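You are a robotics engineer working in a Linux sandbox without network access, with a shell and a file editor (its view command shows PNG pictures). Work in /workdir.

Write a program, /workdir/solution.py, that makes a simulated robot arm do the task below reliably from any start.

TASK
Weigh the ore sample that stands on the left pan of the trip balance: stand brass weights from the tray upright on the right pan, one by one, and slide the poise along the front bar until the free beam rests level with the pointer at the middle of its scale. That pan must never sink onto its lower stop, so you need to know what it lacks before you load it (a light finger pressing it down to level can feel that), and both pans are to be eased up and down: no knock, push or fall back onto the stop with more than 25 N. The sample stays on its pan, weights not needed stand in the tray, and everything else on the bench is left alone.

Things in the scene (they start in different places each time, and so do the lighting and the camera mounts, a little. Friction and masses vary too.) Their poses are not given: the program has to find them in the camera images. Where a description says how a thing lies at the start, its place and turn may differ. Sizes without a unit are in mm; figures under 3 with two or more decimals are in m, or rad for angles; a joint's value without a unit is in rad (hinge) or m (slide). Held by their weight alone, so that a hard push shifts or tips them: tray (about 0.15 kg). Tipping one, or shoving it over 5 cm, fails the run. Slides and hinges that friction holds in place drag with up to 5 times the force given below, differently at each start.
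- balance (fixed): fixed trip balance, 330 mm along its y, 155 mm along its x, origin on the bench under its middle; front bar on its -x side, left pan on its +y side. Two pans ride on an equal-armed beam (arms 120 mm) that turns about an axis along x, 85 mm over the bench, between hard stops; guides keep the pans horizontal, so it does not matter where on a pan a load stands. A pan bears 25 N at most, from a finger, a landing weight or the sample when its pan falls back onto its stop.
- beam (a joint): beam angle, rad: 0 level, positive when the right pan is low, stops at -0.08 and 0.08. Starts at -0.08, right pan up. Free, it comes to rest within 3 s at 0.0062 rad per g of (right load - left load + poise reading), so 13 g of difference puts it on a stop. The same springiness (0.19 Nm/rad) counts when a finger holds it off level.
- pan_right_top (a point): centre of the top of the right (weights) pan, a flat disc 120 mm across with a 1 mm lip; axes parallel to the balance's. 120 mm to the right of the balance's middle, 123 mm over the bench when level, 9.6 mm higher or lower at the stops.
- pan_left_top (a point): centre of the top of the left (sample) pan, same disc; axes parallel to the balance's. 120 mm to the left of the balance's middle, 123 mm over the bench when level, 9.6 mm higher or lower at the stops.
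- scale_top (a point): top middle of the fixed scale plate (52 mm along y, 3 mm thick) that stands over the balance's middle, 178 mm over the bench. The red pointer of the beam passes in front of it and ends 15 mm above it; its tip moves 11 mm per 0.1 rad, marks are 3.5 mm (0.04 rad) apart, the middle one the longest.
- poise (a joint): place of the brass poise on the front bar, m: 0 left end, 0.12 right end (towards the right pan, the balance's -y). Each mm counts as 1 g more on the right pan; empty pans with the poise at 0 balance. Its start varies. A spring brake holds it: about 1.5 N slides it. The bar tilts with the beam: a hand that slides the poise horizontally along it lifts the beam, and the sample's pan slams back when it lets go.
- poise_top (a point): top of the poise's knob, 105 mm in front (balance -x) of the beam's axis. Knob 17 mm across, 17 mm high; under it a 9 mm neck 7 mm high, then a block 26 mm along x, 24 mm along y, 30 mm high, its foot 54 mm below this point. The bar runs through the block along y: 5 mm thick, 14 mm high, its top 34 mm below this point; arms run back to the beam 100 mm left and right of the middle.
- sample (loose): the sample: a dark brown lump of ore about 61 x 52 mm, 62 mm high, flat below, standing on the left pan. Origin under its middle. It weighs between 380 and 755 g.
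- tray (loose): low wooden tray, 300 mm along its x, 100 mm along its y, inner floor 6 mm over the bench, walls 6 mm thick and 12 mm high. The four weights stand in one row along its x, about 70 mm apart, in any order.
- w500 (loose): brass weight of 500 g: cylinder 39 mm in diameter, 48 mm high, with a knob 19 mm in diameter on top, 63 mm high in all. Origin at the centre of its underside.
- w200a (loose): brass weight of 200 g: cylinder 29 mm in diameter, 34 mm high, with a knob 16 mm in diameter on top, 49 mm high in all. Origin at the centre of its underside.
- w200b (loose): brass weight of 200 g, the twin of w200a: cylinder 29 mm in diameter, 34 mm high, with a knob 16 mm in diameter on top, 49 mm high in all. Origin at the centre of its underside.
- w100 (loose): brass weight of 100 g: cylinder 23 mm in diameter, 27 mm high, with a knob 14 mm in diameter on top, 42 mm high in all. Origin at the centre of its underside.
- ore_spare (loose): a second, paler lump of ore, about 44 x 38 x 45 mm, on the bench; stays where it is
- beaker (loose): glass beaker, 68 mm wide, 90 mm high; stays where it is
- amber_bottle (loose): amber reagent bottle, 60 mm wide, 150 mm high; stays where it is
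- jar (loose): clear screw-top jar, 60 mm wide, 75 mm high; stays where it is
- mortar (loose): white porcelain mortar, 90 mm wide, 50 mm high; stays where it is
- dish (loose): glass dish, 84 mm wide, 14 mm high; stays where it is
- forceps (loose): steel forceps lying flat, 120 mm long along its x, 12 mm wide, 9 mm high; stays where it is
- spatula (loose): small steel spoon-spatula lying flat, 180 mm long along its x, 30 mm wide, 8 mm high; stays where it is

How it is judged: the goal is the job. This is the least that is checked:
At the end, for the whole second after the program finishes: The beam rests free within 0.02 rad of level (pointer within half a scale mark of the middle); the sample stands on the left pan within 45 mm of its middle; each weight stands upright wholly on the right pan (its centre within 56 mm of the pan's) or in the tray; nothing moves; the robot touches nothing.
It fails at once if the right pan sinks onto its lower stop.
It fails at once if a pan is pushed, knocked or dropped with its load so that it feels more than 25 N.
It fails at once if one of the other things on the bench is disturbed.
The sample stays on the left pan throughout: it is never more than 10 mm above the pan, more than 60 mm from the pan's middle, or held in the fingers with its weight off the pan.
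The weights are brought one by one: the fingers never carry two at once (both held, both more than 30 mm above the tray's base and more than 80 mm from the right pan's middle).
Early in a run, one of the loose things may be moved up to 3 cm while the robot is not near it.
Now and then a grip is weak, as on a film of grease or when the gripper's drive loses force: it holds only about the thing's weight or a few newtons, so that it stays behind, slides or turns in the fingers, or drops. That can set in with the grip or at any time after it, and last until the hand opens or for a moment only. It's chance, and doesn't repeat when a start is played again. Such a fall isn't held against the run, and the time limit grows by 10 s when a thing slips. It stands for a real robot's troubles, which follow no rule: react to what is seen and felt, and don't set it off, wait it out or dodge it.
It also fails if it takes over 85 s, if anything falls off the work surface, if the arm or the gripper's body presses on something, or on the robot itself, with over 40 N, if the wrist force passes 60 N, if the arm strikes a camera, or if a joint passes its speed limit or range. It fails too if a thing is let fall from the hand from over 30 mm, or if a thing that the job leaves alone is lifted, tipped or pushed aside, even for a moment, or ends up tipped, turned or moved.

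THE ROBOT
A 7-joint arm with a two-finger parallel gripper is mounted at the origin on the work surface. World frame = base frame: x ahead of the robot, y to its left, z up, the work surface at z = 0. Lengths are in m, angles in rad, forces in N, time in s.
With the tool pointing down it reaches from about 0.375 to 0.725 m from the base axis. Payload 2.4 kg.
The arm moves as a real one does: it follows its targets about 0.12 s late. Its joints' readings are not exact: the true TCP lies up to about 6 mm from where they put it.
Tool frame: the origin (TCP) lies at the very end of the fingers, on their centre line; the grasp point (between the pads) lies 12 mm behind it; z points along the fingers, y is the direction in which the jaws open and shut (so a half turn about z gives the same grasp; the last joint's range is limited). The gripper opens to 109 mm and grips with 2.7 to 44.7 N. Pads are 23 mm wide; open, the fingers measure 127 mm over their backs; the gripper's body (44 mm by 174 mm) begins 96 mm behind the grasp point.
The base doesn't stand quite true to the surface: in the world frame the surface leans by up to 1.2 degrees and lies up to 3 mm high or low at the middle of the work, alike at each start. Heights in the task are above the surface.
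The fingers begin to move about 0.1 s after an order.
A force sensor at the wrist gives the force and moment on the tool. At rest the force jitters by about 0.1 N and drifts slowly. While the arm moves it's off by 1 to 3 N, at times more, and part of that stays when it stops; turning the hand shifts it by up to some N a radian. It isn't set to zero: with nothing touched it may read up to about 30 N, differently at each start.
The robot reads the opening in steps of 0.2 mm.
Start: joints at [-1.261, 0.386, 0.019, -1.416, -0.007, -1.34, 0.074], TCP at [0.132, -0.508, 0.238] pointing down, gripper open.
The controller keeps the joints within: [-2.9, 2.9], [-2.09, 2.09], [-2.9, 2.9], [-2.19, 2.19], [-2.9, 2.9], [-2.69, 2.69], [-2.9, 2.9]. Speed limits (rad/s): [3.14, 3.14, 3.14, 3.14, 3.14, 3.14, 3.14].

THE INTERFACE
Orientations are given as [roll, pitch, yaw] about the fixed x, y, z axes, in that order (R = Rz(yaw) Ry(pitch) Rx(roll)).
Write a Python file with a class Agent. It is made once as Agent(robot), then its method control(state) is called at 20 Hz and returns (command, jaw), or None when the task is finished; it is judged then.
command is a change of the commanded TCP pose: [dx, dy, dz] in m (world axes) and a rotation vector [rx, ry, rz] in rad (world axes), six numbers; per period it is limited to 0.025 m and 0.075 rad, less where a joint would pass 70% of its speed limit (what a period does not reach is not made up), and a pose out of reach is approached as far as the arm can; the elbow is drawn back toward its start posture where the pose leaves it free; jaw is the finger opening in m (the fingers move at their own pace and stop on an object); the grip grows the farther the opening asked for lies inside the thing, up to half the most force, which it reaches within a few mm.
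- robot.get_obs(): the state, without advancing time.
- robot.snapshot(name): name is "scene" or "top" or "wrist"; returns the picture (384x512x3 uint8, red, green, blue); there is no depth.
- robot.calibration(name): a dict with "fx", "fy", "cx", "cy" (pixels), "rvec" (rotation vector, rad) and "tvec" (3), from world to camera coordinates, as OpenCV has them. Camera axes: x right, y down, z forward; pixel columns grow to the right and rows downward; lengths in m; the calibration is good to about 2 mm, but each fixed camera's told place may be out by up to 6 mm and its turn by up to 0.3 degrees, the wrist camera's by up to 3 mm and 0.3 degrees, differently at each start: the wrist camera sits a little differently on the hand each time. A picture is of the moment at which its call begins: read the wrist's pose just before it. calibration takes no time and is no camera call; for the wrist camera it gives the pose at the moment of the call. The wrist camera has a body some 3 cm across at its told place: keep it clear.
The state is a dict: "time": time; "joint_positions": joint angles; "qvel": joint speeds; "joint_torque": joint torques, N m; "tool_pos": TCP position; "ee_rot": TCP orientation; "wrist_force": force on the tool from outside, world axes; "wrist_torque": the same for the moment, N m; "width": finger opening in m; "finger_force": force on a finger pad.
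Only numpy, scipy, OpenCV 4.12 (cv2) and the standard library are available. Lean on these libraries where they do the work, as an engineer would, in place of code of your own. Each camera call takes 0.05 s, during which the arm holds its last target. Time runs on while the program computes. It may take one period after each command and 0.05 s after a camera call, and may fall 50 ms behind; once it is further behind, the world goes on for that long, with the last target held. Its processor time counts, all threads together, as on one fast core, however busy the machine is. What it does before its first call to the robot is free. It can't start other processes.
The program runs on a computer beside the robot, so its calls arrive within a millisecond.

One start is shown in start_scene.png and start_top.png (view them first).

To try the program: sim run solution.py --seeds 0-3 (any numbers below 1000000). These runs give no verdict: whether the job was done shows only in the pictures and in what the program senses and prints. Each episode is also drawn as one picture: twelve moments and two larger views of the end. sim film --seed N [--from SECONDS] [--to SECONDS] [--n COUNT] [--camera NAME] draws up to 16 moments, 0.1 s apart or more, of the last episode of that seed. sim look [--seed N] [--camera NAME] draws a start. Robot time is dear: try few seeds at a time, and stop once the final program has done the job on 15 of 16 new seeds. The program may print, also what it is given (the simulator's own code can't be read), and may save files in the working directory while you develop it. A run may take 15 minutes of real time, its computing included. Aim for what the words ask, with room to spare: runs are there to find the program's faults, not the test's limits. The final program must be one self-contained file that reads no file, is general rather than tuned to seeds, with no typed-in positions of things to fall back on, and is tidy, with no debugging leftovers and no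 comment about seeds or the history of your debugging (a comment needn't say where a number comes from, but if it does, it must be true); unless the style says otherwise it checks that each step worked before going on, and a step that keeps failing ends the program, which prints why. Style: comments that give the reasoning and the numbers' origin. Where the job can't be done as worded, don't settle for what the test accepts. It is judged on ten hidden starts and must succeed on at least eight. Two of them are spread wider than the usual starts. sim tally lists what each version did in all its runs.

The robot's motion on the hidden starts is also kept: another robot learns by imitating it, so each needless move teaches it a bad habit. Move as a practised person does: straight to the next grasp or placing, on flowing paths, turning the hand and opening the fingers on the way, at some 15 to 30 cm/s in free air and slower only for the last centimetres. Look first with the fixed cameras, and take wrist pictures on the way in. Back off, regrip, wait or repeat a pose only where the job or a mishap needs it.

View /workdir/start_scene.png

View /workdir/start_top.png

```bash
cd /workdir; ls -la; sim --help; sim run --help; sim look --help; sim film --help; nproc; python3 -V
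```

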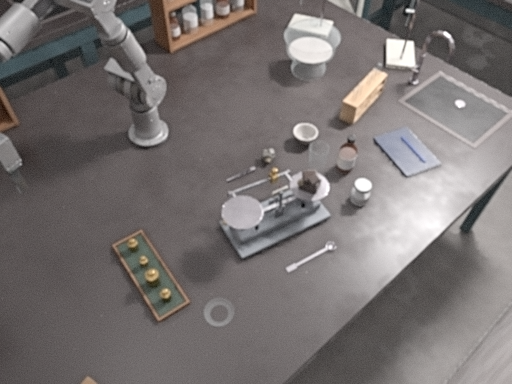

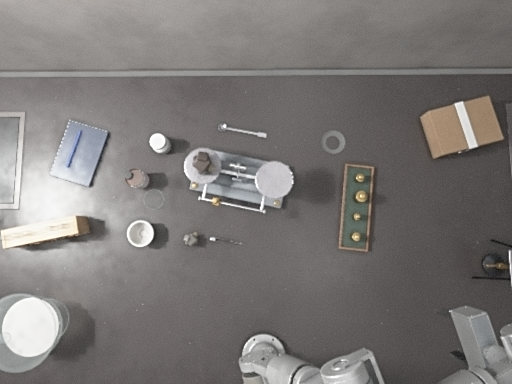

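```text
total 564
drwxr-xr-x  3 agent agent   4096 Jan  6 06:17 .
drwxr-xr-x 23 root  root    4096 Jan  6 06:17 ..
drwxr-xr-x  2 agent agent   4096 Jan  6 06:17 pics
-rw-r--r--  1 agent agent 295682 Jan  1  1970 start_scene.png
-rw-r--r--  1 agent agent 264049 Jan  1  1970 start_top.png
usage: sim [-h] {run,look,film,tally} ...

positional arguments:
  {run,look,film,tally}

options:
  -h, --help            show this help message and exit
usage: sim run [-h] [--seeds SEEDS] [--film] program

positional arguments:
  program

options:
  -h, --help     show this help message and exit
  --seeds SEEDS
  --film
usage: sim look [-h] [--seed SEED] [--camera CAMERA]

options:
  -h, --help       show this help message and exit
  --seed SEED
  --camera CAMERA
usage: sim film [-h] [--seed SEED] [--from START] [--to STOP] [--n N]
                [--camera CAMERA]

options:
  -h, --help       show this help message and exit
  --seed SEED
  --from START
  --to STOP
  --n N
  --camera CAMERA
4
Python 3.13.15
```

```bash
cd /workdir; ls pics; for s in 0 1 2 3 4 5; do sim look --seed $s --camera top; done; sim look --seed 0 --camera wrist; sim look --seed 0 --camera scene; ls pics; sim tally; python3 -c "import cv2,scipy,numpy;print(cv2.__version__,scipy.__version__,numpy.__version__)"; python3 -c "import matplotlib"
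```

```text
picture: /workdir/pics/look_1.png
picture: /workdir/pics/look_2.png
picture: /workdir/pics/look_3.png
picture: /workdir/pics/look_4.png
picture: /workdir/pics/look_5.png
picture: /workdir/pics/look_6.png
picture: /workdir/pics/look_7.png
picture: /workdir/pics/look_8.png
look_1.png
look_2.png
look_3.png
look_4.png
look_5.png
look_6.png
look_7.png
look_8.png
no runs yet
4.12.0 1.16.1 2.3.5
Traceback (most recent call last):
  File "<string>", line 1, in <module>
    import matplotlib
ModuleNotFoundError: No module named 'matplotlib'
```

```bash
cd /workdir; cat > mont.py <<'E'
import sys,cv2,numpy as np
out,cols=sys.argv[1],int(sys.argv[2]); ims=[cv2.imread(f) for f in sys.argv[3:]]
while len(ims)%cols: ims.append(np.zeros_like(ims[0]))
cv2.imwrite(out,np.vstack([np.hstack(ims[i:i+cols]) for i in range(0,len(ims),cols)]))
E
python3 mont.py m.png 3 pics/look_[1-8].png; python3 -c "import cv2;print(cv2.imread('m.png').shape)"
```

View /workdir/m.png

```text
(1152, 1536, 3)
```

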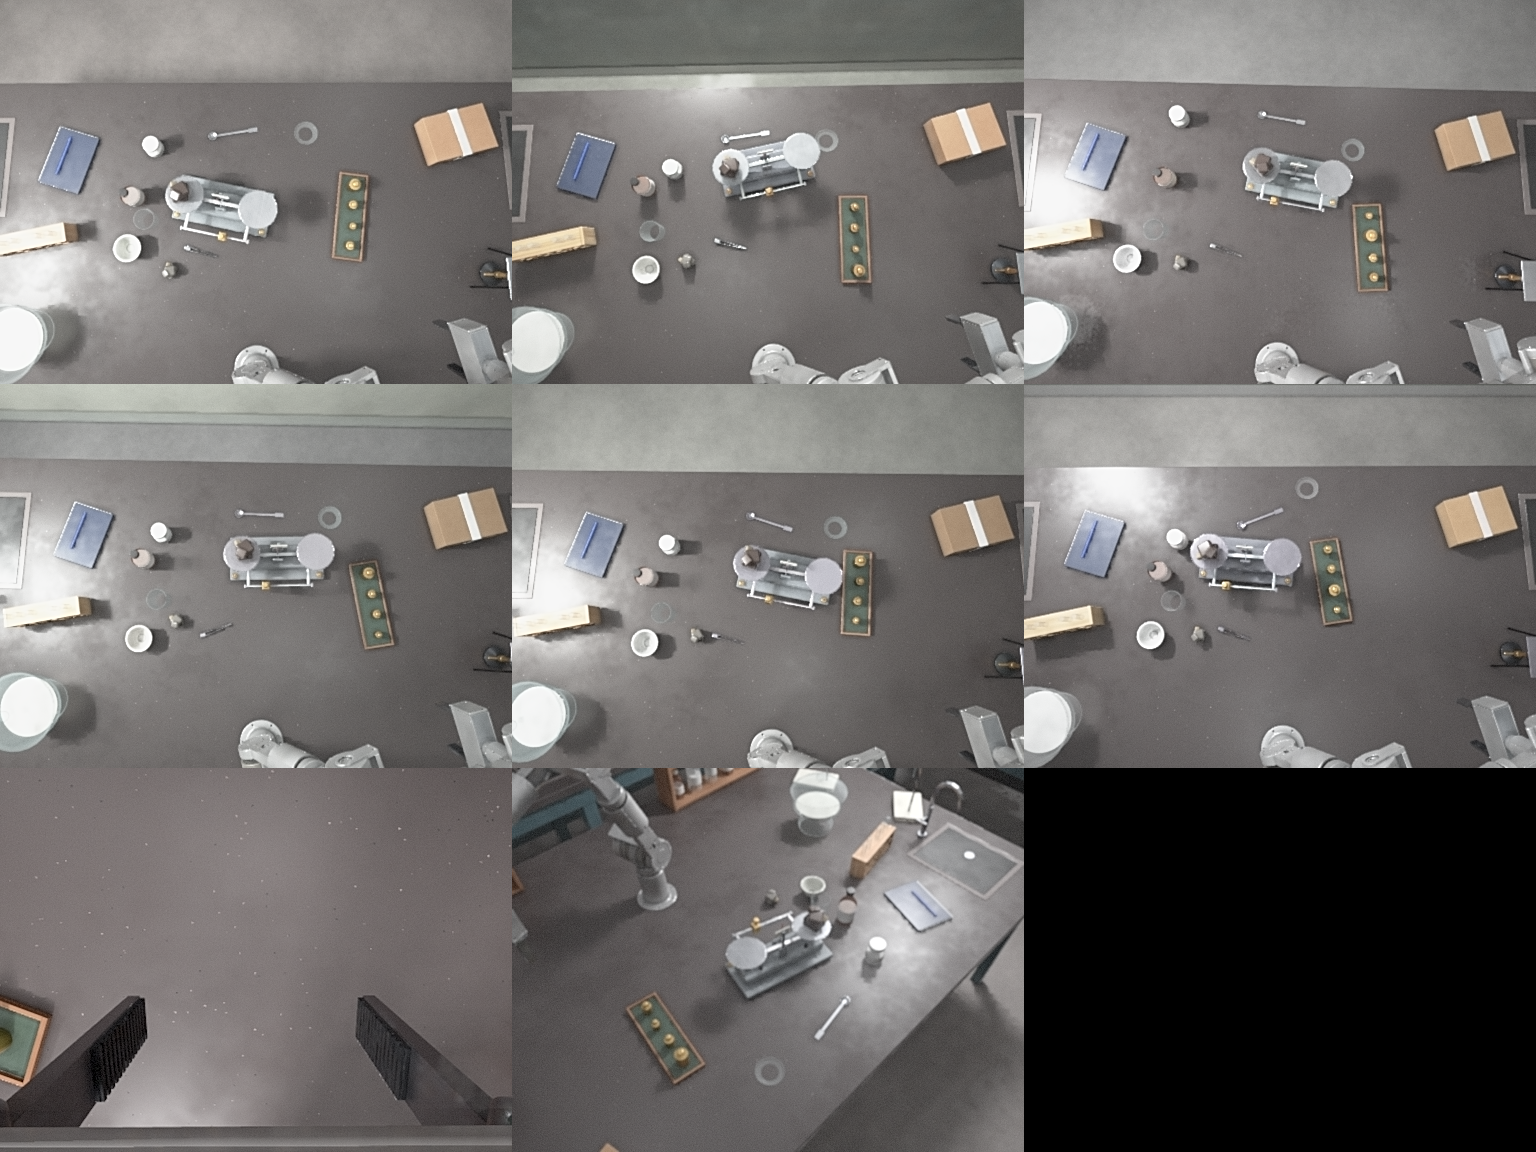

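```bash
cd /workdir; mkdir -p d; cat > p0.py <<'E'
import numpy as np, cv2, pickle, os, time
from scipy.spatial.transform import Rotation as R
class Agent:
    def __init__(s,robot):
        s.r=robot; s.n=0
    def control(s,st):
        s.n+=1
        if s.n==1:
            np.set_printoptions(precision=4,suppress=True)
            print(st)
            out={}
            for c in ("scene","top","wrist"):
                k=s.r.calibration(c); print(c,k)
                Rm=R.from_rotvec(k['rvec']).as_matrix(); C=-Rm.T@np.array(k['tvec']); print(C,Rm)
                if c=='wrist':
                    Rt=R.from_euler('xyz',st['ee_rot']).as_matrix()
                    print('in tool',Rt.T@(C-st['tool_pos']),Rt.T@Rm.T)
                out[c]=(s.r.snapshot(c),k)
            pickle.dump(out,open('d/start_%d.pkl'%len([f for f in os.listdir('d') if f.startswith('start')]),'wb'))
        if s.n>3: return None
        return np.zeros(6),0.1
E
time sim run p0.py --seeds 0-1; ls d pics
```

```text
seed 0: ran (1.6 s)
  peaks (forces smoothed over 0.04 s; joint_speed as a share of its limit): {'wrist_N': 0.1, 'joint_speed': 0.0}
  printed:
    {'time': 0.0, 'joint_positions': array([-1.2634,  0.3857,  0.0219, -1.4193, -0.0054, -1.3378,  0.0755]), 'qvel': array([-0.001 , -0.0009, -0.0012, -0.0007, -0.0005,  0.0013,  0.0003]), 'joint_torque': array([  0.3652, -24.3338,  -0.9247,   8.4334,  -0.3979,  -0.0387,
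             0.0536]), 'tool_pos': array([ 0.1329, -0.5074,  0.2373]), 'ee_rot': array([-3.1387,  0.0013, -1.3173]), 'wrist_force': array([  3.8649,   7.5073, -12.5797]), 'wrist_torque': array([ 0.2537, -0.0123,  0.0693]), 'finger_force': 0.0, 'width': 0.108855}
    scene {'fx': 460.366306665042, 'fy': 460.366306665042, 'cx': 254.65631451105278, 'cy': 195.13771205507362, 'rvec': array([ 2.3252,  0.9831, -0.3561]), 'tvec': array([-0.4111, -0.2368,  1.7309])}
    [ 1.1944 -0.546   1.2232] [[ 0.6923  0.7214 -0.0179]
     [ 0.5655 -0.5577 -0.6076]
     [-0.4483  0.4105 -0.7941]]
    top {'fx': 369.08934276198573, 'fy': 369.08934276198573, 'cx': 253.76132308760953, 'cy': 188.2139300104122, 'rvec': array([ 2.1495, -2.1629,  0.165 ]), 'tvec': array([0.0118, 0.5953, 1.2173])}
    [0.4216 0.0266 1.2876] [[-0.0072 -0.9999  0.0138]
     [-0.9904  0.0052 -0.1381]
     [ 0.138  -0.0147 -0.9903]]
    wrist {'fx': 360.10437583605045, 'fy': 360.10437583605045, 'cx': 253.92245352748336, 'cy': 196.85165555042448, 'rvec': array([-0.3906,  3.0699,  0.3581]), 'tvec': array([-0.0007,  0.4818,  0.5389])}
    [ 0.1465 -0.5744  0.4138] [[-0.9682 -0.2501 -0.0029]
     [-0.2441  0.9421  0.2298]
     [-0.0548  0.2232 -0.9732]]
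    in tool [ 0.068   0.0031 -0.1766] [[-0.0007 -0.9735 -0.2285]
     [ 1.     -0.0007 -0.0001]
     [-0.     -0.2285  0.9735]]
seed 1: ran (1.6 s)
  peaks (forces smoothed over 0.04 s; joint_speed as a share of its limit): {'wrist_N': 0.1, 'joint_speed': 0.0}
  printed:
    {'time': 0.0, 'joint_positions': array([-1.2634,  0.3857,  0.0219, -1.4193, -0.0054, -1.3378,  0.0755]), 'qvel': array([-0.0009, -0.0006,  0.0003, -0.0001, -0.0004,  0.0007,  0.0005]), 'joint_torque': array([  0.3719, -24.2839,  -0.9007,   8.4928,  -0.3534,  -0.0195,
             0.0528]), 'tool_pos': array([ 0.1329, -0.5074,  0.2373]), 'ee_rot': array([-3.1387,  0.0013, -1.3173]), 'wrist_force': array([ 1.1398, -7.1006, -3.2423]), 'wrist_torque': array([ 0.0193, -0.0129,  0.0237]), 'finger_force': 0.0, 'width': 0.108855}
    scene {'fx': 460.366306665042, 'fy': 460.366306665042, 'cx': 254.65631451105278, 'cy': 195.13771205507362, 'rvec': array([ 2.3079,  0.953 , -0.3552]), 'tvec': array([-0.4225, -0.2244,  1.7138])}
    [ 1.1971 -0.5701  1.1867] [[ 0.705   0.7091 -0.0144]
     [ 0.5455 -0.5551 -0.6279]
     [-0.4532  0.4348 -0.7782]]
    top {'fx': 369.08934276198573, 'fy': 369.08934276198573, 'cx': 253.76132308760953, 'cy': 188.2139300104122, 'rvec': array([ 2.1294, -2.1714,  0.169 ]), 'tvec': array([0.033 , 0.5892, 1.2372])}
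    [0.4036 0.0371 1.3095] [[-0.0202 -0.9998  0.0093]
     [-0.9892  0.0186 -0.1456]
     [ 0.1454 -0.0122 -0.9893]]
    wrist {'fx': 360.10437583605045, 'fy': 360.10437583605045, 'cx': 253.92245352748336, 'cy': 196.85165555042448, 'rvec': array([-0.3906,  3.0699,  0.3581]), 'tvec': array([-0.0007,  0.4818,  0.5389])}
    [ 0.1465 -0.5744  0.4138] [[-0.9682 -0.2501 -0.0029]
     [-0.2441  0.9421  0.2298]
     [-0.0548  0.2232 -0.9732]]
    in tool [ 0.068   0.0031 -0.1766] [[-0.0007 -0.9735 -0.2285]
     [ 1.     -0.0007 -0.0002]
     [-0.     -0.2285  0.9735]]
seed 0 drawn, picture: /workdir/pics/film_2_0.png
seed 1 drawn, picture: /workdir/pics/film_2_1.png
2 run
d:
start_0.pkl
start_1.pkl

pics:
film_2_0.png
film_2_1.png
look_1.png
look_2.png
look_3.png
look_4.png
look_5.png
look_6.png
look_7.png
look_8.png

real	0m18.817s
user	0m0.025s
sys	0m0.026s
```

```bash
cd /workdir; cat > z.py <<'E'
import pickle,cv2,numpy as np
d=pickle.load(open('d/start_0.pkl','rb'))
e=pickle.load(open('d/start_1.pkl','rb'))
a=d['top'][0][140:290,150:390,::-1]; b=d['scene'][0][130:330,100:340,::-1]
a2=e['top'][0][120:300,150:390,::-1]; b2=e['scene'][0][160:330,100:340,::-1]
cv2.imwrite('m.png',cv2.resize(np.hstack([np.vstack([a,b]),np.vstack([a2,b2])]),None,fx=3.5,fy=3.5,interpolation=cv2.INTER_CUBIC))
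E
python3 z.py
```

View /workdir/m.png

View /workdir/pics/film_2_0.png

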